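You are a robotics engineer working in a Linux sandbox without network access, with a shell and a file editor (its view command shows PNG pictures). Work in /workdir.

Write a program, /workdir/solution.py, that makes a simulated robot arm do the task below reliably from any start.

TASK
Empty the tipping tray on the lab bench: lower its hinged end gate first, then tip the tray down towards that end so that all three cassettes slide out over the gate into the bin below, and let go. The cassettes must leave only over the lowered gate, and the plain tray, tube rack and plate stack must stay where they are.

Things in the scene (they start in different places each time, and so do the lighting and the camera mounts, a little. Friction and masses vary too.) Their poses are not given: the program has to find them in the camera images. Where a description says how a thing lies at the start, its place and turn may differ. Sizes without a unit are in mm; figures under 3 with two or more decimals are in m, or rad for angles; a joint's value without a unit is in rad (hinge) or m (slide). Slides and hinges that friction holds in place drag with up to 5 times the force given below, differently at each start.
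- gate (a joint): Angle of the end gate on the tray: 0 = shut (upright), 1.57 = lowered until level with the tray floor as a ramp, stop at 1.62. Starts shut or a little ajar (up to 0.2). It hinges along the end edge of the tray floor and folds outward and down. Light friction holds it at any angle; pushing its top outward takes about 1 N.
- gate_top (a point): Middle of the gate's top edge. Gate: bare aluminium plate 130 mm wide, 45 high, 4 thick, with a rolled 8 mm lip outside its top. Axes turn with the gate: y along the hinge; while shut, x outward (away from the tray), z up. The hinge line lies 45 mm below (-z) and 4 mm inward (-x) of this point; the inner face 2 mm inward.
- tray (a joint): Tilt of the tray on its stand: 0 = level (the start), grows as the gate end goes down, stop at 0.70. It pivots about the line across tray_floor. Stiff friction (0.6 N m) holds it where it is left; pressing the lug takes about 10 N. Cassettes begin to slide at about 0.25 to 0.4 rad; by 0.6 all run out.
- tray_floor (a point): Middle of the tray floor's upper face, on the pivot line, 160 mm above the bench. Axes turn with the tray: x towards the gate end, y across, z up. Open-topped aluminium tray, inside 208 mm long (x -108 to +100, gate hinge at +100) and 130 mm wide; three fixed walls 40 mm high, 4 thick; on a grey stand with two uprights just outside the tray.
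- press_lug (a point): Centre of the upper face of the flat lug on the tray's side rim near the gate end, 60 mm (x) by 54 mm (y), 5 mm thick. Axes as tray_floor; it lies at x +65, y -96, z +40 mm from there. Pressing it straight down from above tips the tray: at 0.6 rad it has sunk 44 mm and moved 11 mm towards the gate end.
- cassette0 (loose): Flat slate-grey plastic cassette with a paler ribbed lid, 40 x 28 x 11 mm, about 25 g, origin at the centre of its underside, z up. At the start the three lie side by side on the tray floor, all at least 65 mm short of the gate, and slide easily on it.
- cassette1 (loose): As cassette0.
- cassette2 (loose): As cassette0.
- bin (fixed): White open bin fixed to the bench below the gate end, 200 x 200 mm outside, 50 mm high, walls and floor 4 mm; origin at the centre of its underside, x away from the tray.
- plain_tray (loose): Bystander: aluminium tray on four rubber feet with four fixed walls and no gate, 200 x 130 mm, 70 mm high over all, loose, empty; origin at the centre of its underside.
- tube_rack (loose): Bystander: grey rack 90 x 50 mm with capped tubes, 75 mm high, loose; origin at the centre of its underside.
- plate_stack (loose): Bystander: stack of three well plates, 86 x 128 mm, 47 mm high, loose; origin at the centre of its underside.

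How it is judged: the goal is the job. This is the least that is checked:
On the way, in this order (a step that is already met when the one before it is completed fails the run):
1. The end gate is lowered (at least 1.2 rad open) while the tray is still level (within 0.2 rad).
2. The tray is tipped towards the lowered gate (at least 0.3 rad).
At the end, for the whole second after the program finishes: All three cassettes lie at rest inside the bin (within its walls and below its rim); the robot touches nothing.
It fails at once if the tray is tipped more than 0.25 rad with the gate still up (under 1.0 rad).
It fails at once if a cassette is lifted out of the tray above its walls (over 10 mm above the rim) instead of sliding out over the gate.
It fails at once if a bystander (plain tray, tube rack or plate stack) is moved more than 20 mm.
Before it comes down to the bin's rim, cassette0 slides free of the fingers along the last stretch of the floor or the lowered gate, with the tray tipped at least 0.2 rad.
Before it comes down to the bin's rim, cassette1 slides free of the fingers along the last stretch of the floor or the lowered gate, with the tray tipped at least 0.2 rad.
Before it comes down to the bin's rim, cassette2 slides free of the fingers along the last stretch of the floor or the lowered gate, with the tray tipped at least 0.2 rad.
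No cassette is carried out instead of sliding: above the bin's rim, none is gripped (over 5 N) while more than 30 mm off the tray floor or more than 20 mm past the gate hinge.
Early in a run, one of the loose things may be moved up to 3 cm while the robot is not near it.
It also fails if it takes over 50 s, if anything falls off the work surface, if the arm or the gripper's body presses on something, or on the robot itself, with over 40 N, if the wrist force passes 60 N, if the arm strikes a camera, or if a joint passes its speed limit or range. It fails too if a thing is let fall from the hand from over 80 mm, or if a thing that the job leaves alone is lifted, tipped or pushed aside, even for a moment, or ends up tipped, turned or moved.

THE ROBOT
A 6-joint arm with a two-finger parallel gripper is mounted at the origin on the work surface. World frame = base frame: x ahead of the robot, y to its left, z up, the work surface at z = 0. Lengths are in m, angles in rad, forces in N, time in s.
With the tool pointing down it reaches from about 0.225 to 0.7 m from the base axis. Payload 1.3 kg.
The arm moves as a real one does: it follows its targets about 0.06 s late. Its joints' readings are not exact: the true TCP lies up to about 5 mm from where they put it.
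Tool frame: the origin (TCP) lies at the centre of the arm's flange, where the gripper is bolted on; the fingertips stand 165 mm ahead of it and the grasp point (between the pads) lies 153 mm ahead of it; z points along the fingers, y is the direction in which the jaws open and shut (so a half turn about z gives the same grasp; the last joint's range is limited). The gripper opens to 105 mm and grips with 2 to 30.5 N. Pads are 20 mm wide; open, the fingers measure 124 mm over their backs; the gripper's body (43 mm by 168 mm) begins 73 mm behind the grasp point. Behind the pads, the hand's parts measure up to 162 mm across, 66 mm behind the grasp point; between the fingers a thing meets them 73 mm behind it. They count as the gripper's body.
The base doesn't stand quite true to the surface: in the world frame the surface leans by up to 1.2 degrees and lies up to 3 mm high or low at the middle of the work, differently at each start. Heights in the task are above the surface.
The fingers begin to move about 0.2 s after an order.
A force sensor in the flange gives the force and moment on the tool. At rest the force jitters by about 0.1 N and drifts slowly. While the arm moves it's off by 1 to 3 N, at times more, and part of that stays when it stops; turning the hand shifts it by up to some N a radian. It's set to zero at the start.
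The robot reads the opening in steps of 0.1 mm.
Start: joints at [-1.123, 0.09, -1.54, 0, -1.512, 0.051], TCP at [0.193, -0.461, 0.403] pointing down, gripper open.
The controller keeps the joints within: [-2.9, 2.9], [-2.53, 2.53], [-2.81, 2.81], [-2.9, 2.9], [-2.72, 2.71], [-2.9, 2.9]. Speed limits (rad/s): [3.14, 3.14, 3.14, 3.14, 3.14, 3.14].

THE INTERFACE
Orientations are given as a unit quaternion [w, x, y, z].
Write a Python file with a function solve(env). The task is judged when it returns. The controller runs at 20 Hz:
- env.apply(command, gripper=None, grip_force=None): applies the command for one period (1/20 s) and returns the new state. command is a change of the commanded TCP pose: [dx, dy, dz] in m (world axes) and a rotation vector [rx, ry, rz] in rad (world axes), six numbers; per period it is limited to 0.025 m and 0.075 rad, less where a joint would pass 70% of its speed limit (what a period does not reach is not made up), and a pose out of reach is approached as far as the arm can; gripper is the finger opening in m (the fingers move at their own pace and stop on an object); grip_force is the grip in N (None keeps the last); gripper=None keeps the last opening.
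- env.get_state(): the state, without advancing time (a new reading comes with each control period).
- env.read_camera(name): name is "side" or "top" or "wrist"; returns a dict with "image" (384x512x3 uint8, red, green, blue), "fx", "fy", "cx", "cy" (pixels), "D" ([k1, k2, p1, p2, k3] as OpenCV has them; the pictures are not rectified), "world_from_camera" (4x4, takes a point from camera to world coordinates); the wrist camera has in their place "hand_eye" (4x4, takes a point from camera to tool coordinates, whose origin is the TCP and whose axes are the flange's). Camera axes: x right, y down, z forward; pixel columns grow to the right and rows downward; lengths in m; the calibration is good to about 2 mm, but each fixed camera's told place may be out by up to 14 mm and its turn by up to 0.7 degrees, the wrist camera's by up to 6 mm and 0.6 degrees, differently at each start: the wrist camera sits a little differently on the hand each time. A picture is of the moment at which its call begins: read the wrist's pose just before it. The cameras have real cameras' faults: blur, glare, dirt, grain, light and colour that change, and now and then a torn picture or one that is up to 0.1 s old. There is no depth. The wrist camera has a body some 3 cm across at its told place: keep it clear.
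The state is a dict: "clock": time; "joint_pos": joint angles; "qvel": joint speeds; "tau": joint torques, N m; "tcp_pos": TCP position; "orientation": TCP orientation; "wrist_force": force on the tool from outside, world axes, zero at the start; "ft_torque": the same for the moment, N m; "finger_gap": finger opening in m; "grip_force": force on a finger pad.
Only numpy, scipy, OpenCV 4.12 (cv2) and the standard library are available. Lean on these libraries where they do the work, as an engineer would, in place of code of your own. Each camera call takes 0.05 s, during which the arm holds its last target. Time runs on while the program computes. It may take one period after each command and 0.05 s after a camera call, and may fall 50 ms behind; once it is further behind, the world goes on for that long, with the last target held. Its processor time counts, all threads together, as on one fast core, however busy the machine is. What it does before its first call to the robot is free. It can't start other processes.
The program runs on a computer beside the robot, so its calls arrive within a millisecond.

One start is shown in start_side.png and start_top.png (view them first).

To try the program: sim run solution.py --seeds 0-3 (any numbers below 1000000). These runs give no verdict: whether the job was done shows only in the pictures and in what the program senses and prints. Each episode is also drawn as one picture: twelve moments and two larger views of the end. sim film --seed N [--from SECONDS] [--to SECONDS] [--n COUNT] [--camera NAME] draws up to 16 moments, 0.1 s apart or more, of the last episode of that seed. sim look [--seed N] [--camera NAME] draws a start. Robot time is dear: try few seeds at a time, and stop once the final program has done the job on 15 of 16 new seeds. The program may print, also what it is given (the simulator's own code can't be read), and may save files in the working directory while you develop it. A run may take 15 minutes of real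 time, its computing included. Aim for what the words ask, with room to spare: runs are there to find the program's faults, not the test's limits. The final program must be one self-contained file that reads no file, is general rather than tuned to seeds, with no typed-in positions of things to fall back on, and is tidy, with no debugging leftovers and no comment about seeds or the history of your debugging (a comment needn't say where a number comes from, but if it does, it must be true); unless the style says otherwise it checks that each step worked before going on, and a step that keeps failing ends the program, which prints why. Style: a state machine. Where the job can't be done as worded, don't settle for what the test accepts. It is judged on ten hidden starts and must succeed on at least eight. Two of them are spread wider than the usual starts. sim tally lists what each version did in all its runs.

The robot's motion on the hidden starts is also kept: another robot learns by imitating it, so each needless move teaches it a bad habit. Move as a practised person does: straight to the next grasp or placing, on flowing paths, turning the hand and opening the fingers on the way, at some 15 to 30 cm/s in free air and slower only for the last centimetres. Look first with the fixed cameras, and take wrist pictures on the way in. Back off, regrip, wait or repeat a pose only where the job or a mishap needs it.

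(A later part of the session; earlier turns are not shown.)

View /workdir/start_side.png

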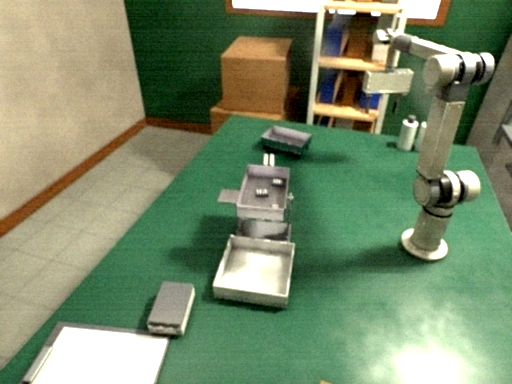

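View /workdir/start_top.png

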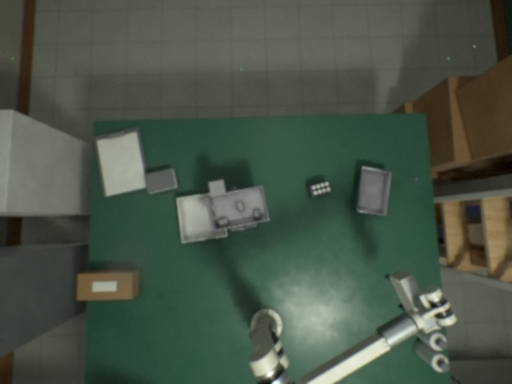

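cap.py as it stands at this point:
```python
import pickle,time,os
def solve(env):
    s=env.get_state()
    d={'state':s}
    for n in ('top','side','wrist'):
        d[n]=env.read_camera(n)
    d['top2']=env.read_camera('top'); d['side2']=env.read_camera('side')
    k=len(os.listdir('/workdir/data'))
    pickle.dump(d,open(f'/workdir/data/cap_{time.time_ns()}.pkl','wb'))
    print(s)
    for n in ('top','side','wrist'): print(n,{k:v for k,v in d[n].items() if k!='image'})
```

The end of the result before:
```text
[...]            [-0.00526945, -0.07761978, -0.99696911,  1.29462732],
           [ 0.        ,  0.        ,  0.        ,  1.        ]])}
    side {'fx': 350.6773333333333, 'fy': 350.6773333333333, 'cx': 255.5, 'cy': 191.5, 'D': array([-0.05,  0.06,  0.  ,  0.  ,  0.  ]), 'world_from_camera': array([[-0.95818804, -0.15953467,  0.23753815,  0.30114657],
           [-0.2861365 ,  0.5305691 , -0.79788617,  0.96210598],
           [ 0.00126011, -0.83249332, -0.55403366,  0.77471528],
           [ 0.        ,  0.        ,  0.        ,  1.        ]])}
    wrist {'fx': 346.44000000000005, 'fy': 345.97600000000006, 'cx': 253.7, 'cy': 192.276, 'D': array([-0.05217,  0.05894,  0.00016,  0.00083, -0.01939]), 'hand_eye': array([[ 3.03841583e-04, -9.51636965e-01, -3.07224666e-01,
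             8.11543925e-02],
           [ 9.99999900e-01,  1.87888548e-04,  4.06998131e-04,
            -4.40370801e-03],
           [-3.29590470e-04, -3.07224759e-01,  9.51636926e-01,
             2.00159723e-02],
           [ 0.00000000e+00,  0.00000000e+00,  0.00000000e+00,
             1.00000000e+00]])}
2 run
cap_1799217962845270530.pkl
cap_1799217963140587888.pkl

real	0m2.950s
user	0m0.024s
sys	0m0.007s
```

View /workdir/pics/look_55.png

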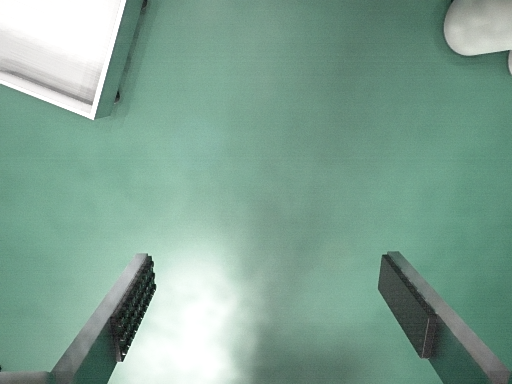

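```bash
cd /workdir; python3 -c "
import cv2,numpy as np,pickle,glob
o=[]
for f in sorted(glob.glob('data/cap*')):
  d=pickle.load(open(f,'rb'))
  a=cv2.resize(d['top']['image'][140:260,180:330,::-1],None,fx=4,fy=4,interpolation=cv2.INTER_CUBIC)
  b=cv2.resize(d['side']['image'][130:290,170:350,::-1],None,fx=3,fy=3,interpolation=cv2.INTER_CUBIC)
  o.append(np.hstack([a,b]))
cv2.imwrite('v.png',np.vstack(o))
"
```

View /workdir/v.png

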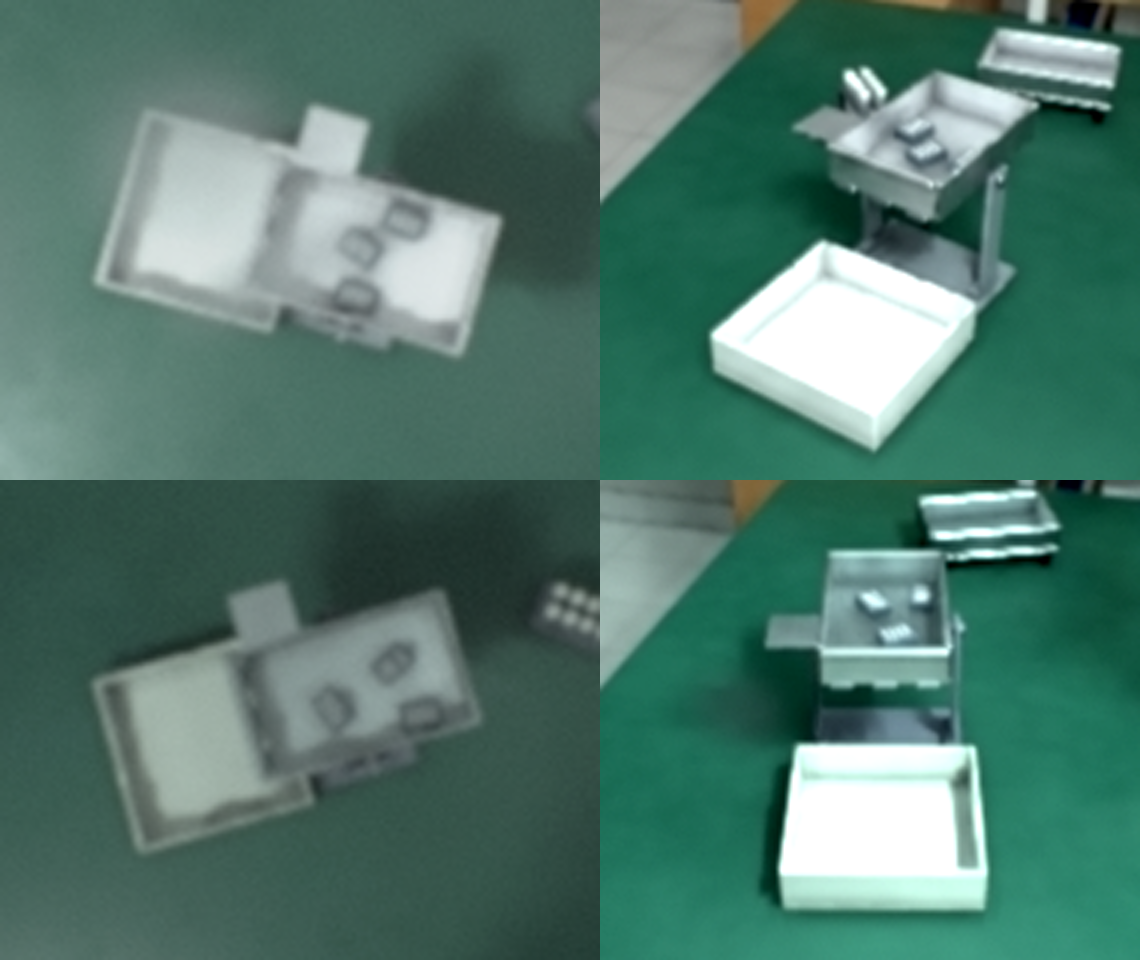

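```bash
cd /workdir; cat > t1.py <<'E'
import cv2,numpy as np,pickle,glob
P=[[(99,281),(148,110),(500,216),(461,355),(310,106),(370,121)],[(141,852-480),(94,682-480),(443,591-480),(481,722-480),(228,597-480),(286,582-480)]]
for f,p in zip(sorted(glob.glob('data/cap*')),P):
  c=pickle.load(open(f,'rb'))['top'];T=c['world_from_camera'];W=[]
  for (u,v),z in zip(p,[.05,.05,.2,.2,.2,.2]):
    u=(u+.5)/4-.5+180;v=(v+.5)/4-.5+140
    r=T[:3,:3]@[(u-c['cx'])/c['fx'],(v-c['cy'])/c['fy'],1];W.append(T[:3,3]+r*(z-T[2,3])/r[2])
  W=np.array(W)[:,:2];y=W[3]-W[2]+W[0]-W[1];y/=np.linalg.norm(y);x=np.array([y[1],-y[0]])
  o=(W[2]+W[3])/2+.112*x
  print(o,np.degrees(np.arctan2(x[1],x[0])));print(np.round((W-o)@np.c_[x,y]*1000))
E
python3 t1.py
```

```text
[ 0.5178948  -0.02614779] 73.56243251937836
[[ 275.  103.]
 [ 277.  -95.]
 [-113.  -70.]
 [-111.   70.]
 [  95. -124.]
 [  34. -126.]]
[0.54944707 0.01192452] 104.7939719241873
[[ 270.  103.]
 [ 271.  -94.]
 [-112.  -68.]
 [-112.   68.]
 [  95. -121.]
 [  35. -119.]]
```

```bash
cd /workdir; for s in $(seq 24 79); do p=$(sim look --seed $s --camera top | awk '{print $2}'); mv $p looks/top_$s.png; done
cat > coarse.py <<'E'
import cv2,numpy as np
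from scipy.spatial.transform import Rotation
def project(cam,T,pts):
    p=(pts-T[:3,3])@T[:3,:3]
    x,y=p[...,0]/p[...,2],p[...,1]/p[...,2]
    k1,k2,p1,p2,k3=cam['D'];r=x*x+y*y;g=1+r*(k1+r*(k2+r*k3))
    return np.stack([cam['fx']*(x*g+2*p1*x*y+p2*(r+2*x*x))+cam['cx'],cam['fy']*(y*g+p1*(r+2*y*y)+2*p2*x*y)+cam['cy']],-1)
OUT={0.2:[((-.112,-.069),(-.112,.069)),((-.112,-.069),(.035,-.069)),((-.112,.069),(.1,.069)),((.035,-.069),(.035,-.123)),((.035,-.123),(.095,-.123)),((.095,-.123),(.095,-.09))],
     0.05:[((.273,-.1),(.273,.1)),((.12,-.1),(.273,-.1)),((.08,.1),(.273,.1))]}
def find(cam):
    S=.006;pad=55
    gx,gy=np.meshgrid(np.arange(-.8-pad*S,.8+pad*S,S)[pad+133-pad:],np.arange(-.7-pad*S,.7+pad*S,S)) if 0 else np.meshgrid(np.arange(0.15-pad*S,.8+pad*S,S),np.arange(-.6-pad*S,.6+pad*S,S))
    img=cv2.GaussianBlur(np.log(cam['image'].astype(np.float32)+15),(0,0),1.0)
    F={}
    for z in OUT:
        uv=project(cam,cam['world_from_camera'],np.dstack([gx,gy,np.full_like(gx,z)])).astype(np.float32)
        p=cv2.remap(img,uv,None,cv2.INTER_LINEAR,borderMode=cv2.BORDER_REPLICATE)
        g=cv2.Sobel(p,-1,1,0)+1j*cv2.Sobel(p,-1,0,1)
        e=(abs(g)**2).sum(2)
        F[z]=(g*g).sum(2)/(e+12*np.median(e))
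    H,W=gx.shape[0]-2*pad,gx.shape[1]-2*pad
    res=[]
    for yaw in np.radians(np.arange(0,360,4)):
        c=np.exp(1j*yaw);acc=np.zeros((H,W),np.float32);n=0
        for z,segs in OUT.items():
            R=-(F[z]*np.complex64(c**-2)).real
            R=np.ascontiguousarray(R)
            for a,b in segs:
                a,b=complex(*a),complex(*b);k=int(abs(b-a)/.015)
                for q in (a+(b-a)*(np.arange(k)+.5)/k)*c/S:
                    i,j=pad+round(q.imag),pad+round(q.real)
                    if a.imag==b.imag: acc+=R[i:i+H,j:j+W]
                    else: acc-=R[i:i+H,j:j+W]
                    n+=1
        i,j=np.unravel_index(acc.argmax(),acc.shape)
        res.append((acc[i,j]/n,gx[pad+i,pad+j],gy[pad+i,pad+j],yaw))
    return np.array(res)
if __name__=='__main__':
    import pickle,glob,time
    cam=pickle.load(open(sorted(glob.glob('data/cap*'))[0],'rb'))['top']
    for s in range(80):
        cam['image']=cv2.imread(f'looks/top_{s}.png')[...,::-1]
        t=time.time();r=find(cam);t=time.time()-t
        b=r[r[:,0].argmax()];far=r[(abs(np.angle(np.exp(1j*(r[:,3]-b[3]))))>.35)|(np.hypot(*(r[:,1:3]-b[1:3]).T)>.06)]
        print(s,np.round(b[:3],3),round(np.degrees(b[3])),'second',round(far[:,0].max(),2),round(t,2))
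E
python3 coarse.py
```

```text
0 [ 0.653  0.516 -0.03 ] 76 second 0.45 0.09
1 [ 0.744  0.558 -0.012] 104 second 0.48 0.09
2 [0.705 0.516 0.048] 76 second 0.45 0.08
3 [0.788 0.576 0.   ] 88 second 0.42 0.09
4 [0.835 0.498 0.024] 72 second 0.5 0.09
5 [0.784 0.618 0.018] 80 second 0.46 0.09
6 [ 0.86   0.498 -0.072] 84 second 0.46 0.09
7 [0.836 0.558 0.102] 80 second 0.53 0.09
8 [0.76  0.534 0.12 ] 96 second 0.4 0.09
9 [ 0.727  0.498 -0.072] 100 second 0.38 0.09
10 [0.783 0.636 0.03 ] 76 second 0.43 0.09
11 [ 0.703  0.474 -0.042] 76 second 0.44 0.13
12 [0.829 0.552 0.03 ] 76 second 0.48 0.1
13 [0.646 0.594 0.09 ] 80 second 0.4 0.09
14 [ 0.774  0.636 -0.108] 100 second 0.45 0.09
15 [0.831 0.528 0.   ] 72 second 0.5 0.09
16 [ 0.785  0.564 -0.072] 84 second 0.47 0.09
17 [ 0.745  0.57  -0.048] 84 second 0.43 0.09
18 [ 0.867  0.6   -0.09 ] 72 second 0.51 0.09
19 [ 0.826  0.51  -0.042] 76 second 0.46 0.09
20 [ 0.773  0.606 -0.102] 88 second 0.42 0.09
21 [ 0.778  0.498 -0.102] 76 second 0.47 0.08
22 [ 0.778  0.546 -0.036] 96 second 0.46 0.09
23 [0.833 0.558 0.042] 76 second 0.48 0.09
24 [ 0.863  0.6   -0.126] 88 second 0.55 0.09
25 [ 0.788  0.6   -0.066] 84 second 0.47 0.09
26 [ 0.821  0.534 -0.114] 96 second 0.5 0.11
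27 [ 0.831  0.576 -0.174] 80 second 0.51 0.1
28 [ 0.83   0.594 -0.072] 72 second 0.48 0.09
29 [ 0.838  0.582 -0.12 ] 80 second 0.43 0.09
30 [0.711 0.54  0.024] 92 second 0.48 0.09
31 [ 0.801  0.576 -0.126] 84 second 0.42 0.09
32 [0.739 0.594 0.066] 84 second 0.4 0.08
33 [0.742 0.564 0.024] 80 second 0.47 0.08
34 [ 0.818  0.606 -0.084] 92 second 0.54 0.09
35 [ 0.828  0.45  -0.006] 104 second 0.47 0.09
36 [ 0.813  0.498 -0.09 ] 84 second 0.52 0.09
37 [ 0.861  0.612 -0.078] 96 second 0.48 0.08
38 [0.765 0.57  0.024] 92 second 0.5 0.08
39 [0.801 0.486 0.09 ] 84 second 0.48 0.09
40 [ 0.84   0.474 -0.048] 76 second 0.45 0.09
41 [ 0.808  0.552 -0.024] 100 second 0.49 0.09
42 [ 0.807  0.618 -0.03 ] 96 second 0.5 0.09
43 [ 0.727  0.534 -0.102] 100 second 0.47 0.09
44 [0.827 0.582 0.042] 108 second 0.46 0.09
45 [ 0.824  0.474 -0.114] 100 second 0.5 0.09
46 [ 0.855  0.6   -0.09 ] 92 second 0.47 0.09
47 [ 0.786  0.558 -0.084] 76 second 0.47 0.09
48 [0.838 0.57  0.006] 96 second 0.5 0.09
49 [0.837 0.516 0.024] 96 second 0.44 0.09
50 [0.651 0.576 0.138] 108 second 0.42 0.09
51 [ 0.751  0.468 -0.03 ] 76 second 0.43 0.09
52 [ 0.765  0.534 -0.006] 72 second 0.45 0.09
53 [0.838 0.564 0.054] 104 second 0.43 0.09
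54 [ 0.846  0.582 -0.054] 92 second 0.47 0.09
55 [ 0.881  0.528 -0.042] 80 second 0.48 0.09
56 [ 0.805  0.6   -0.066] 96 second 0.45 0.08
57 [ 0.811  0.582 -0.078] 84 second 0.46 0.08
58 [ 0.837  0.54  -0.054] 76 second 0.49 0.09
59 [ 0.828  0.528 -0.036] 84 second 0.47 0.09
60 [0.799 0.546 0.036] 104 second 0.42 0.09
61 [0.751 0.558 0.024] 96 second 0.47 0.09
62 [0.86  0.474 0.132] 84 second 0.5 0.09
63 [0.743 0.612 0.066] 88 second 0.43 0.08
64 [ 0.756  0.516 -0.072] 84 second 0.45 0.09
65 [ 0.654  0.522 -0.024] 76 second 0.37 0.09
66 [ 0.834  0.57  -0.084] 92 second 0.51 0.09
67 [ 0.751  0.48  -0.018] 80 second 0.42 0.09
68 [0.785 0.564 0.018] 96 second 0.45 0.09
69 [ 0.726  0.492 -0.024] 96 second 0.42 0.09
70 [ 0.875  0.528 -0.072] 104 second 0.43 0.09
71 [0.796 0.558 0.036] 92 second 0.47 0.09
72 [ 0.756  0.534 -0.102] 76 second 0.46 0.09
73 [0.797 0.606 0.03 ] 104 second 0.5 0.09
74 [ 0.719  0.498 -0.06 ] 96 second 0.43 0.09
75 [ 0.812  0.51  -0.084] 96 second 0.51 0.09
76 [0.758 0.486 0.066] 96 second 0.44 0.09
77 [ 0.827  0.558 -0.078] 80 second 0.47 0.09
78 [0.839 0.564 0.03 ] 100 second 0.47 0.09
79 [ 0.847  0.582 -0.006] 72 second 0.48 0.09
```

```bash
cd /workdir; python3 - <<'E'
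src=open('coarse.py').read().split("if __name__")[0]
src+='''
import pickle,time
def solve(env):
    top=env.read_camera('top');r=find(top);b=r[r[:,0].argmax()];print(b)
    Rt=Rotation.from_euler('z',b[3]);o=np.array([b[1],b[2],.16])
    s=env.get_state();p=s['tcp_pos'].copy();R=Rotation.from_quat(s['orientation'],scalar_first=True)
    log=[];pics=[]
    Rg=Rotation.from_euler('z',b[3]-np.pi/2)*Rotation.from_euler('x',np.pi)
    def pic():
        s=env.get_state();pics.append((s,env.read_camera('wrist')))
    def go(tip,T,at=()):
        nonlocal p,R
        g=o+Rt.apply(tip)+[0,0,.165];p0=p.copy();R0=R;rv=(Rg*R0.inv()).as_rotvec();n=int(T*20)
        for k in range(1,n+1):
            u=k/n;u=u*u*(3-2*u);q=p0+(g-p0)*u;Q=Rotation.from_rotvec(rv*u)*R0
            s=env.apply(np.r_[q-p,(Q*R.inv()).as_rotvec()],gripper=0.0);p,R=q,Q;log.append((p,s))
            if k in at: pic()
        for k in range(5): log.append((p,env.apply(np.zeros(6))))
        pic()
    go([0,0,.13],2.8,(42,48))
    go([.07,0,.075],.8)
    go([.085,-.096,.075],.9)
    go([.085,-.096,.15],.7)
    pickle.dump(dict(top=top,b=b,log=log,pics=pics),open(f'/workdir/data/exp_{time.time_ns()}.pkl','wb'))
'''
open('exp.py','w').write(src)
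E
sim run exp.py --seeds 8-11
python3 -c "
import cv2,numpy as np,pickle,glob
o=[]
for f in sorted(glob.glob('data/exp*')):
  d=pickle.load(open(f,'rb'))
  o.append(np.hstack([d['pics'][i][1]['image'][...,::-1] for i in (0,2,3,5)]))
  for p,s in d['log'][::12]: print(np.round(p,3),np.round(s['tcp_pos']-p,4),np.round(s['joint_pos'],2),np.round(s['wrist_force'],1),s['finger_gap'])
cv2.imwrite('v.png',np.vstack(o))
"
```

View /workdir/v.png

```text
seed 8: ran (7.92 s, 0.07 s of it while the program computed)
  peaks (forces smoothed over 0.04 s; joint_speed as a share of its limit): {'wrist_N': 2.02, 'joint_speed': 0.28}
  printed:
    [0.82136601 0.522      0.108      1.74532925]
seed 9: ran (7.92 s, 0.07 s of it while the program computed)
  peaks (forces smoothed over 0.04 s; joint_speed as a share of its limit): {'wrist_N': 1.6, 'joint_speed': 0.2}
  printed:
    [ 0.74441838  0.51       -0.06        1.74532925]
seed 10: ran (7.93 s, 0.08 s of it while the program computed)
  peaks (forces smoothed over 0.04 s; joint_speed as a share of its limit): {'wrist_N': 2.0, 'joint_speed': 0.66}
  printed:
    [0.74651033 0.606      0.03       1.3962634 ]
seed 11: ran (7.85 s)
  peaks (forces smoothed over 0.04 s; joint_speed as a share of its limit): {'wrist_N': 1.58, 'joint_speed': 0.22}
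  printed:
    [ 0.6945262   0.456      -0.018       1.32645023]
seed 8 drawn, picture: /workdir/pics/film_6_8.png
seed 9 drawn, picture: /workdir/pics/film_6_9.png
seed 10 drawn, picture: /workdir/pics/film_6_10.png
seed 11 drawn, picture: /workdir/pics/film_6_11.png
4 run
[ 0.194 -0.461  0.403] [-0.0003 -0.0005 -0.    ] [-1.12  0.09 -1.54  0.   -1.51  0.05] [-0.1  0.  -0.2] 0.105056
[ 0.238 -0.383  0.41 ] [-0.0055 -0.0096 -0.0001] [-0.98 -0.04 -1.66  0.   -1.52  0.03] [ 1.2 -0.4 -0.5] 0.01232
[ 0.331 -0.222  0.425] [-0.0082 -0.0135 -0.0001] [-0.57 -0.22 -1.79  0.   -1.57  0.07] [ 3.3 -0.7  0.2] 0.000448
[ 0.434 -0.044  0.441] [-0.0105 -0.0121  0.0006] [-0.07 -0.14 -1.68  0.   -1.59  0.14] [ 5.  -0.2  0.6] 0.000448
[0.508 0.084 0.453] [-0.005  -0.005   0.0009] [ 0.2   0.12 -1.4   0.   -1.62  0.1 ] [ 4.8 -1.4 -0.7] 0.000448
[0.522 0.108 0.455] [-0.0004  0.0002  0.0003] [ 0.25  0.19 -1.32  0.   -1.63  0.08] [5.7 0.4 0.2] 0.000448
[0.512 0.166 0.409] [ 0.0006 -0.0042  0.0039] [ 0.35  0.2  -1.4  -0.   -1.54  0.18] [ 6.8  1.3 -0.7] 0.000448
[0.517 0.179 0.4  ] [-0.0044 -0.0006 -0.0012] [ 0.38  0.22 -1.4  -0.   -1.52  0.21] [5.3 0.3 0. ] 0.000448
[0.595 0.206 0.4  ] [-0.0049 -0.0005 -0.0012] [ 0.38  0.49 -1.07 -0.   -1.58  0.2 ] [ 5.8  0.3 -0.2] 0.000448
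[0.602 0.208 0.415] [-0.0002  0.0001 -0.0065] [ 0.37  0.53 -0.99 -0.   -1.62  0.2 ] [ 6.3  1.3 -1.1] 0.000448
[0.602 0.208 0.475] [-0.0005 -0.0001  0.0028] [ 0.37  0.56 -0.81 -0.   -1.77  0.2 ] [ 5.8  0.6 -0.3] 0.000448
[ 0.194 -0.46   0.402] [-0.0004 -0.0005 -0.    ] [-1.12  0.09 -1.54  0.   -1.51  0.05] [-0.   0.2 -0. ] 0.105056
[ 0.25  -0.394  0.409] [-0.0069 -0.0086  0.0005] [-0.97 -0.   -1.62  0.   -1.52  0.08] [-0.4 -0.8 -1.2] 0.01232
[ 0.367 -0.255  0.424] [-0.0111 -0.0112 -0.0015] [-0.59 -0.08 -1.67  0.   -1.55  0.19] [-1.8 -1.6  0.3] 0.000448
[ 0.496 -0.101  0.441] [-0.0121 -0.0102  0.0018] [-0.18  0.07 -1.47  0.   -1.59  0.29] [-0.8 -0.4  0.1] 0.000448
[0.588 0.009 0.453] [-0.0056 -0.004   0.0021] [ 0.05  0.35 -1.13 -0.   -1.66  0.28] [-0.8 -2.6 -1. ] 0.000448
[0.606 0.03  0.455] [-0.0004 -0.      0.0015] [ 0.09  0.43 -1.02 -0.   -1.68  0.27] [ 0.1 -1.8  0.4] 0.000448
[0.616 0.088 0.409] [-0.0007 -0.0043  0.0048] [ 0.18  0.47 -1.06 -0.   -1.61  0.35] [ 1.1 -1.6  0.5] 0.000448
[0.625 0.099 0.4  ] [-0.0044  0.0009  0.    ] [ 0.2   0.5  -1.05 -0.   -1.59  0.37] [-0.7 -2.2  0. ] 0.000448
[0.708 0.097 0.4  ] [-0.005   0.0011  0.0003] [ 0.17  0.84 -0.56 -0.   -1.73  0.35] [-0.6 -1.  -0.8] 0.000448
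[0.715 0.097 0.415] [-0.0008 -0.0002 -0.003 ] [ 0.17  0.93 -0.4  -0.   -1.81  0.34] [ 0.6 -2.4 -0.9] 0.000448
[0.715 0.097 0.475] [-0.0102 -0.0019 -0.0039] [ 0.17  1.09  0.   -0.   -2.04  0.34] [ 0.1 -1.5  0.1] 0.000448
[ 0.193 -0.461  0.402] [-0.0003 -0.0004 -0.    ] [-1.12  0.09 -1.54  0.   -1.51  0.05] [-0.1 -0.1 -0. ] 0.105056
[ 0.236 -0.406  0.409] [-0.0051 -0.0069  0.0005] [-1.01  0.01 -1.61  0.   -1.52  0.01] [-1.1  0.1 -0.2] 0.01232
[ 0.326 -0.293  0.424] [-0.0077 -0.0096  0.0004] [-0.7  -0.1  -1.68  0.   -1.56 -0.06] [ 0.9  1.1 -1. ] 0.000448
[ 0.425 -0.167  0.441] [-0.0097 -0.0078  0.0012] [-0.34 -0.06 -1.61  0.   -1.59 -0.13] [ 0.4  1.4 -0.8] 0.000448
[ 0.496 -0.077  0.453] [-0.0036 -0.0033  0.0012] [-0.11  0.09 -1.44  0.   -1.62 -0.22] [-1.7  1.8  0.1] 0.000448
[ 0.51  -0.06   0.455] [ 0.0002 -0.      0.0011] [-0.07  0.13 -1.38  0.   -1.63 -0.24] [-1.2  2.3 -0.5] 0.000448
[ 0.5   -0.002  0.409] [ 0.0014 -0.0046  0.0041] [ 0.04  0.09 -1.52  0.   -1.53 -0.14] [-1.6  1.9 -0.1] 0.000448
[0.505 0.011 0.4  ] [-0.005  -0.0017  0.0021] [ 0.07  0.09 -1.54  0.   -1.5  -0.1 ] [-2.2  2.4  0. ] 0.000448
[0.583 0.038 0.4  ] [-0.0051 -0.0025  0.0029] [ 0.1   0.33 -1.26  0.   -1.54 -0.07] [-1.5  2.6  0.3] 0.000448
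[0.59  0.04  0.415] [-0.0003 -0.0003 -0.0051] [ 0.11  0.37 -1.2   0.   -1.57 -0.06] [-1.   2.5 -1.8] 0.000448
[0.59  0.04  0.475] [ 0.0001 -0.0002  0.0023] [ 0.11  0.39 -1.03  0.   -1.71 -0.06] [-1.6  2.4 -1. ] 0.000448
[ 0.194 -0.461  0.403] [-0.0003 -0.0004 -0.    ] [-1.12  0.09 -1.54  0.   -1.51  0.05] [-0.   0.  -0.2] 0.105056
[ 0.229 -0.401  0.41 ] [-0.0043 -0.0073 -0.0003] [-1.01 -0.01 -1.63  0.   -1.52  0.05] [ 0.7 -1.8 -1.2] 0.01232
[ 0.304 -0.275  0.425] [-0.0065 -0.0103 -0.0004] [-0.7  -0.18 -1.76  0.   -1.56  0.1 ] [-0.1  0.1  0.9] 0.000448
[ 0.386 -0.136  0.441] [-0.0086 -0.0086 -0.0001] [-0.3  -0.21 -1.74  0.   -1.6   0.21] [ 1.2 -0.8 -0.4] 0.000448
[ 0.445 -0.037  0.453] [-0.0042 -0.0034  0.0005] [-0.03 -0.09 -1.61  0.   -1.62  0.26] [ 0.1 -0.8  0.5] 0.000448
[ 0.456 -0.018  0.455] [-0.      0.0003  0.0002] [ 0.02 -0.04 -1.57 -0.   -1.62  0.26] [1.4 0.2 0.2] 0.000448
[0.47  0.039 0.409] [-0.0012 -0.0042  0.0039] [ 0.13 -0.   -1.61 -0.   -1.53  0.37] [2.3 0.5 0.2] 0.000448
[0.48  0.049 0.4  ] [-0.0047  0.0012 -0.0012] [ 0.16  0.03 -1.62 -0.   -1.5   0.4 ] [ 0.6 -0.2  0.2] 0.000448
[0.563 0.042 0.4  ] [-0.0048  0.0011 -0.001 ] [ 0.12  0.27 -1.34 -0.   -1.53  0.37] [0.4 0.2 0.6] 0.000448
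[0.57  0.041 0.415] [ 0.0001  0.0001 -0.0074] [ 0.12  0.31 -1.28 -0.   -1.56  0.36] [ 1.  -0.5 -0.5] 0.000448
[0.57  0.041 0.475] [-0.0005  0.      0.0024] [ 0.12  0.32 -1.12 -0.   -1.7   0.36] [ 1.2 -0.3 -0.4] 0.000448
```

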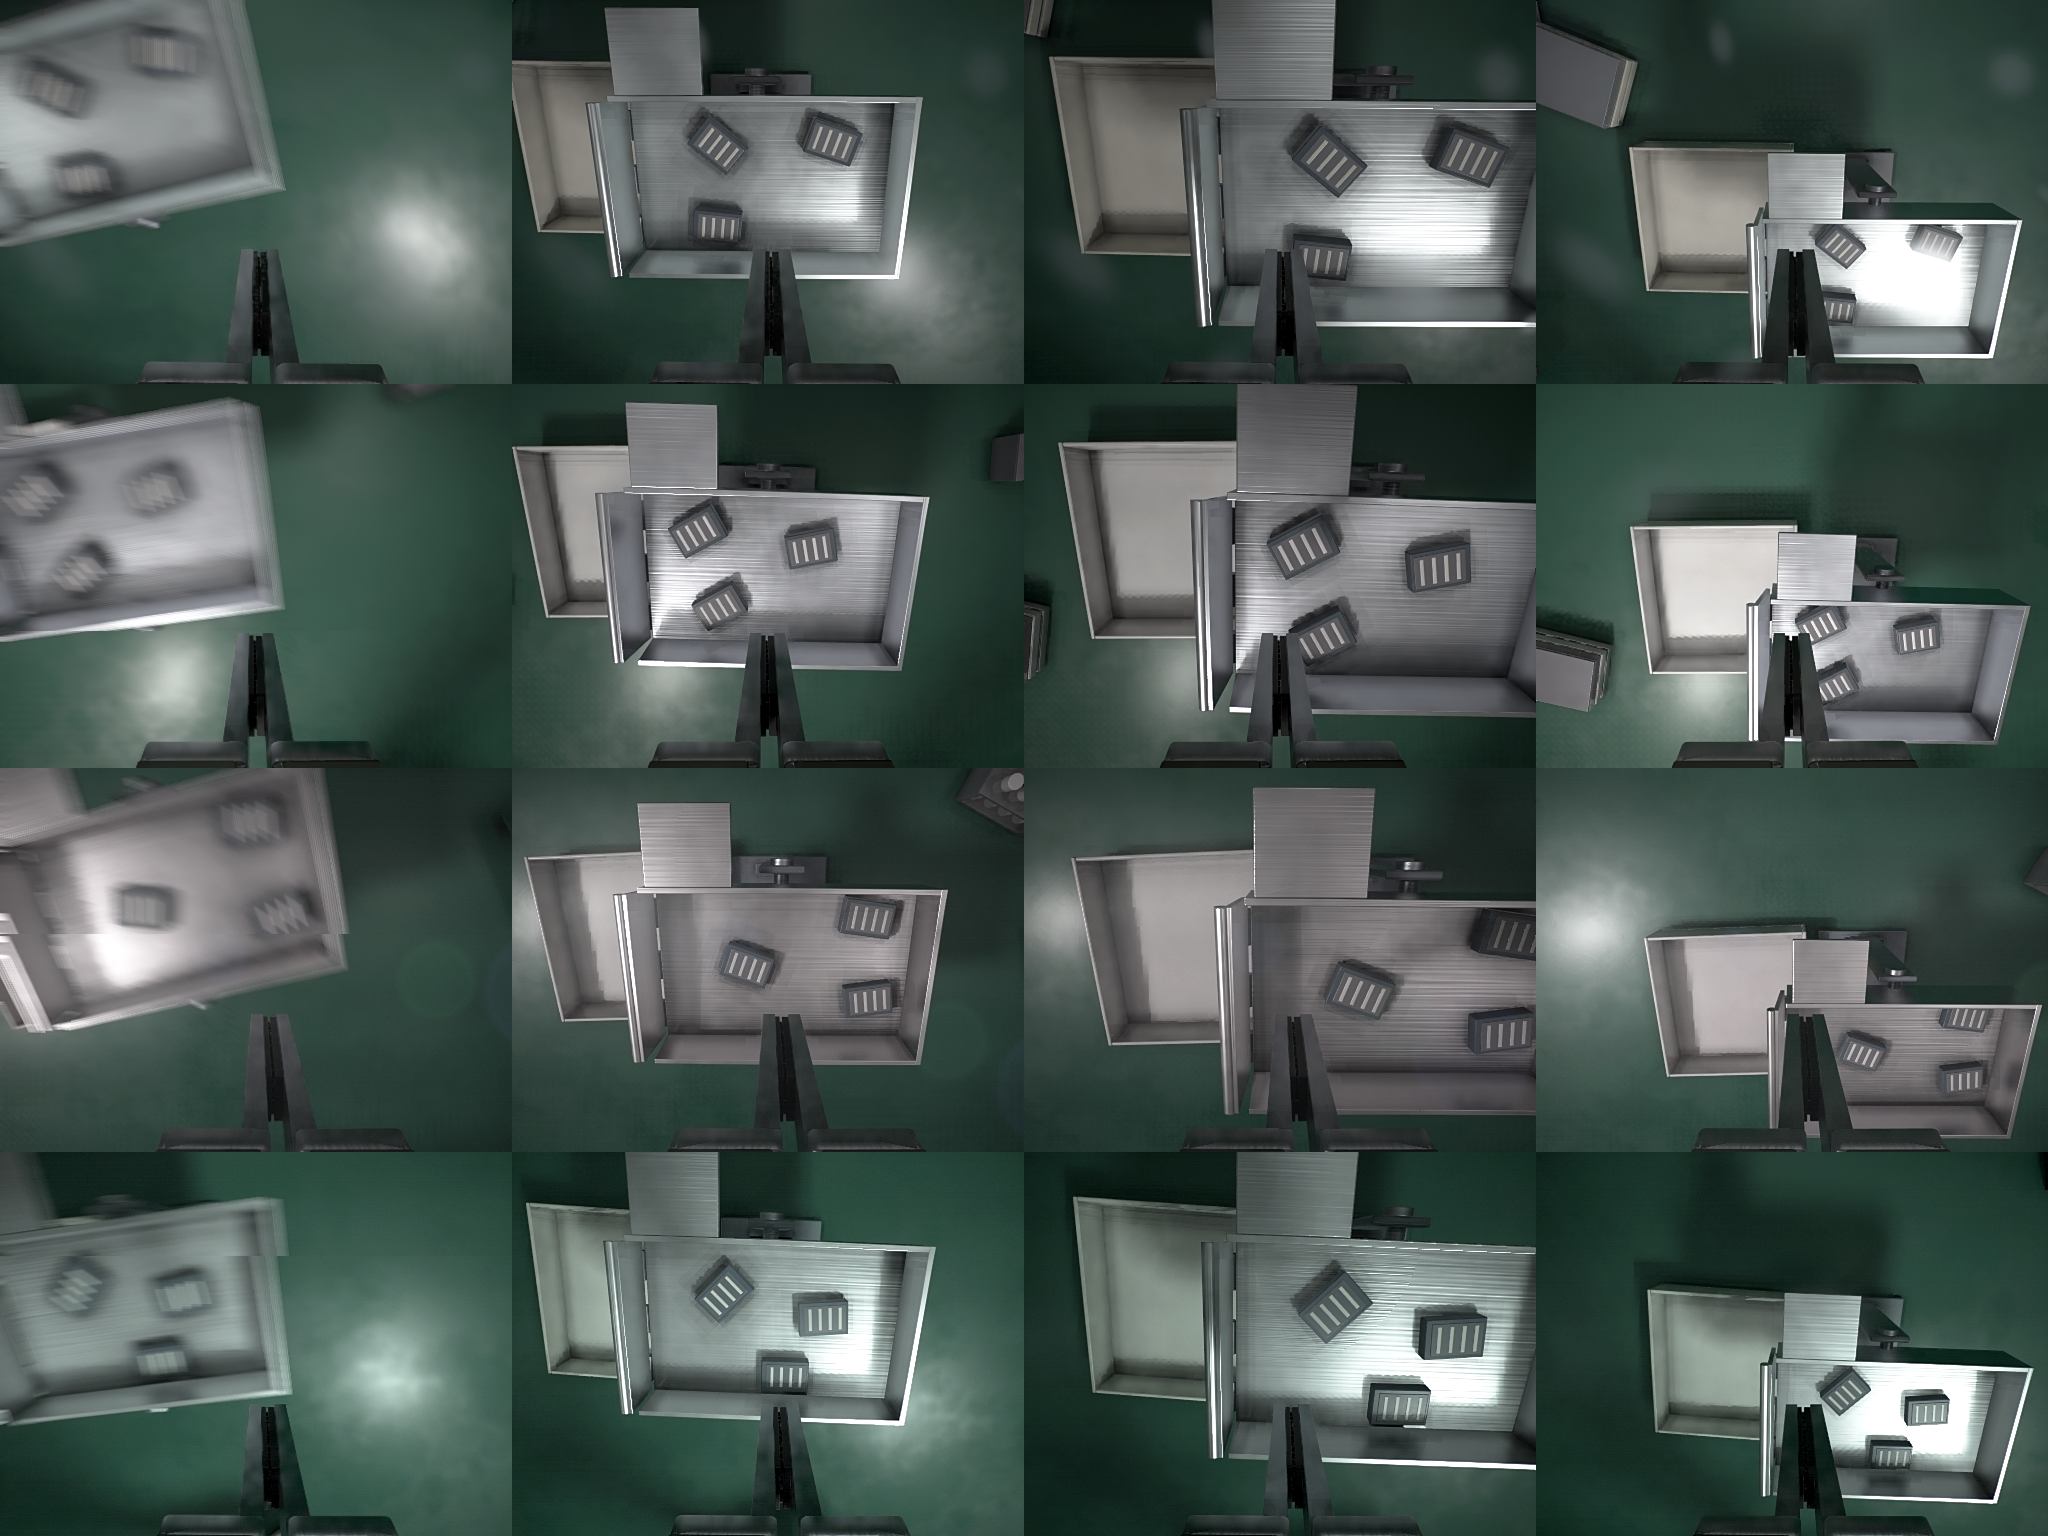

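```bash
cd /workdir; cat > vis.py <<'E'
import itertools
import cv2
import numpy as np
from scipy.spatial.transform import Rotation

cv2.setNumThreads(1)
MM = 0.001
X, Y, Z, YAW, TILT, GATE = range(6)
HINGE = np.array([100, 0, 0]) * MM
TIP = 165 * MM

def edges(*chains):
    return np.array([pair for chain in chains for pair in itertools.pairwise(chain)]) * MM

TRAY_EDGES = edges(
    [(35, -69, 40), (-112, -69, 40), (-112, 69, 40), (100, 69, 40)],
    [(100, -65, 40), (-108, -65, 40), (-108, 65, 40), (100, 65, 40)],
    [(35, -69, 40), (35, -123, 40), (95, -123, 40), (95, -69, 40)],
    [(100, 65, 40), (100, 65, 0), (-108, 65, 0)])
GATE_EDGES = edges(
    [(2, -65, 0), (2, -65, 45), (2, 65, 45), (2, 65, 0)])

def about_y(points, angle):
    c, s = np.cos(angle)[..., None, None], np.sin(angle)[..., None, None]
    x, y, z = np.moveaxis(points, -1, 0)
    return np.stack(np.broadcast_arrays(c * x + s * z, y, c * z - s * x), -1)

def place(points, poses):
    x, y, z = np.moveaxis(about_y(points, poses[..., TILT]), -1, 0)
    p = poses[..., None, None, :]
    c, s = np.cos(p[..., YAW]), np.sin(p[..., YAW])
    return np.stack([c * x - s * y + p[..., X], s * x + c * y + p[..., Y], z + p[..., Z]], -1)

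def tray_model(poses):
    return place(TRAY_EDGES, poses)

def gate_model(poses):
    return place(HINGE + about_y(GATE_EDGES, poses[..., GATE]), poses)

class View:
    def __init__(self, shot, state=None):
        self.K = np.array([[shot["fx"], 0, shot["cx"]], [0, shot["fy"], shot["cy"]], [0, 0, 1]])
        self.image = cv2.undistort(shot["image"], self.K, np.asarray(shot["D"]))
        self.clear = np.ones(self.image.shape[:2], np.uint8)
        if state is None:
            self.pose = shot["world_from_camera"]
        else:
            tool = np.eye(4)
            tool[:3, :3] = Rotation.from_quat(state["orientation"], scalar_first=True).as_matrix()
            tool[:3, 3] = state["tcp_pos"]
            self.pose = tool @ shot["hand_eye"]
            for box in (((-10,15),(-14,14),(80,169)), ((-20,22),(-55,55),(80,90))):
                corners = np.array(list(itertools.product(*box))) * MM @ tool[:3, :3].T + tool[:3, 3]
                cv2.fillConvexPoly(self.clear, cv2.convexHull(self.project(corners).astype(np.int32)), 0)
        img = cv2.GaussianBlur(cv2.log(self.image.astype(np.float32) + 15), (0, 0), 1.0)
        gx, gy = cv2.Sobel(img, -1, 1, 0), cv2.Sobel(img, -1, 0, 1)
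        xx, yy, xy = (cv2.transform(a * b, np.ones((1, 3))) for a, b in ((gx, gx), (gy, gy), (gx, gy)))
        energy = xx + yy
        weight = self.clear / (energy + max(12 * np.median(energy[::4, ::4]), 0.15))
        self.field = np.dstack([(yy - xx) * weight, -2 * xy * weight])

    def project(self, points):
        p = (points.reshape(-1, 3) - self.pose[:3, 3]) @ (self.pose[:3, :3] @ self.K.T)
        return (p[:, :2] / p[:, 2:]).astype(np.float32).reshape(*points.shape[:-1], 2)

    def support(self, lines, blur):
        field = cv2.GaussianBlur(self.field, (0, 0), blur)
        ends = self.project(lines).view(np.complex64)[..., 0]
        run = ends[..., 1] - ends[..., 0]
        counts = np.ceil(np.linalg.norm(lines[0, :, 1] - lines[0, :, 0], axis=1) / 0.015).astype(int)
        line = np.repeat(np.arange(len(counts)), counts)
        along = np.concatenate([(np.arange(n, dtype=np.float32) + 0.5) / np.float32(n) for n in counts])
        at = np.ascontiguousarray(ends[:, line, 0] + run[:, line] * along)
        found = cv2.remap(field, at[..., None].view(np.float32), None, cv2.INTER_LINEAR).view(np.complex64)[..., 0]
        return (found * (run.conj() / (run + 1e-6))[:, line]).real.mean(1)

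    def search(self, model, pose, spans, blur):
        axes = [pose[i] + np.linspace(-spans[i][0], spans[i][0], spans[i][1]) if i in spans else [pose[i]] for i in range(6)]
        poses = np.stack(np.meshgrid(*axes), -1).reshape(-1, 6)
        scores = self.support(model(poses), blur)
        return poses[scores.argmax()], scores.max()

def fit(view, pose):
    pose, s = view.search(tray_model, pose, {X: (.033, 23), Y: (.033, 23), YAW: (.06, 5)}, 4)
    pose, s = view.search(tray_model, pose, {X: (.006, 7), Y: (.006, 7), Z: (.009,7), YAW: (.03, 5)}, 2)
    pose, s = view.search(tray_model, pose, {X: (.002, 5), Y: (.002, 5), Z: (.003,7), YAW: (.012, 5)}, 1)
    return pose, s

def draw(view,pose):
    im=view.image[...,::-1].copy(); im[view.clear==0]//=2
    im=cv2.resize(im,None,fx=2,fy=2)
    for m,c in((tray_model,(0,0,255)),(gate_model,(255,0,255))):
        for a,b in view.project(m(pose)): cv2.line(im,tuple(((a*2+.5)*8).astype(int)),tuple(((b*2+.5)*8).astype(int)),c,1,cv2.LINE_AA,3)
    return im
if __name__=='__main__':
    import pickle,glob,time
    o=[]
    for f in sorted(glob.glob('data/exp*')):
        d=pickle.load(open(f,'rb'));b=d['b'];p0=np.array([b[1],b[2],.16,b[3],0,0]);print(p0.round(3))
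        for i,(s,sh) in enumerate(d['pics']):
            t=time.time();v=View(sh,s);t1=time.time();p,sc=fit(v,p0);t2=time.time()
            p[GATE]=.8;p,sg=v.search(gate_model,p,{GATE:(.85,69)},1)
            print(i,(p[:3]*1000).round(1),p[3:].round(3),round(sc,2),round(sg,2),round(t1-t,3),round(t2-t1,3))
            if i in(3,4):o.append(draw(v,p))
    cv2.imwrite('v.png',np.vstack([np.hstack(o[i:i+2]) for i in (0,2)]))
E
OPENBLAS_NUM_THREADS=1 python3 vis.py
```

View /workdir/v.png

```text
[0.522 0.108 0.16  1.745 0.    0.   ]
0 [524. 113. 165.] [1.736 0.    0.075] 0.43 0.07 0.012 0.02
1 [525. 121. 163.] [1.733 0.    1.4  ] 0.49 0.31 0.006 0.017
2 [522. 120. 158.] [1.739 0.    0.125] 0.66 0.64 0.006 0.015
3 [522. 121. 159.] [1.739 0.    0.1  ] 0.39 0.62 0.006 0.02
4 [521. 121. 155.] [1.736 0.    0.15 ] 0.22 0.31 0.006 0.022
5 [523. 121. 159.] [1.739 0.    0.175] 0.46 0.51 0.006 0.016
[0.606 0.03  0.16  1.396 0.    0.   ]
0 [603.  28. 162.] [1.357 0.    1.3  ] 0.48 0.08 0.006 0.018
1 [601.  31. 156.] [1.366 0.    1.65 ] 0.48 0.48 0.006 0.016
2 [602.  35. 154.] [1.366 0.    0.275] 0.65 0.67 0.006 0.018
3 [603.  35. 156.] [1.366 0.    0.225] 0.35 0.72 0.007 0.02
4 [603.  34. 152.] [1.375 0.    0.275] 0.21 0.3 0.006 0.023
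5 [604.  35. 155.] [1.369 0.    0.25 ] 0.43 0.58 0.007 0.017
[ 0.51  -0.06   0.16   1.745  0.     0.   ]
0 [501. -74. 163.] [1.73  0.    0.175] 0.39 0.39 0.006 0.019
1 [501. -69. 168.] [1.739 0.    0.25 ] 0.47 0.52 0.006 0.017
2 [499. -69. 159.] [1.739 0.    0.1  ] 0.62 0.68 0.006 0.016
3 [499. -69. 155.] [1.736 0.    0.3  ] 0.31 0.69 0.006 0.02
4 [499. -68. 157.] [1.733 0.    0.3  ] 0.2 0.03 0.006 0.024
5 [500. -70. 157.] [1.739 0.    0.375] 0.38 0.04 0.007 0.018
[ 0.456 -0.018  0.16   1.326  0.     0.   ]
0 [465. -15. 152.] [1.296 0.    0.   ] 0.53 0.2 0.007 0.019
1 [464. -20. 153.] [1.287 0.    0.075] 0.51 0.46 0.006 0.017
2 [465. -16. 153.] [1.284 0.    0.15 ] 0.66 0.65 0.006 0.017
3 [465. -15. 152.] [1.281 0.    0.1  ] 0.43 0.59 0.006 0.019
4 [463. -16. 148.] [1.287 0.    0.175] 0.2 0.33 0.006 0.022
5 [466. -17. 154.] [1.29 0.   0.2 ] 0.49 0.34 0.006 0.016
```

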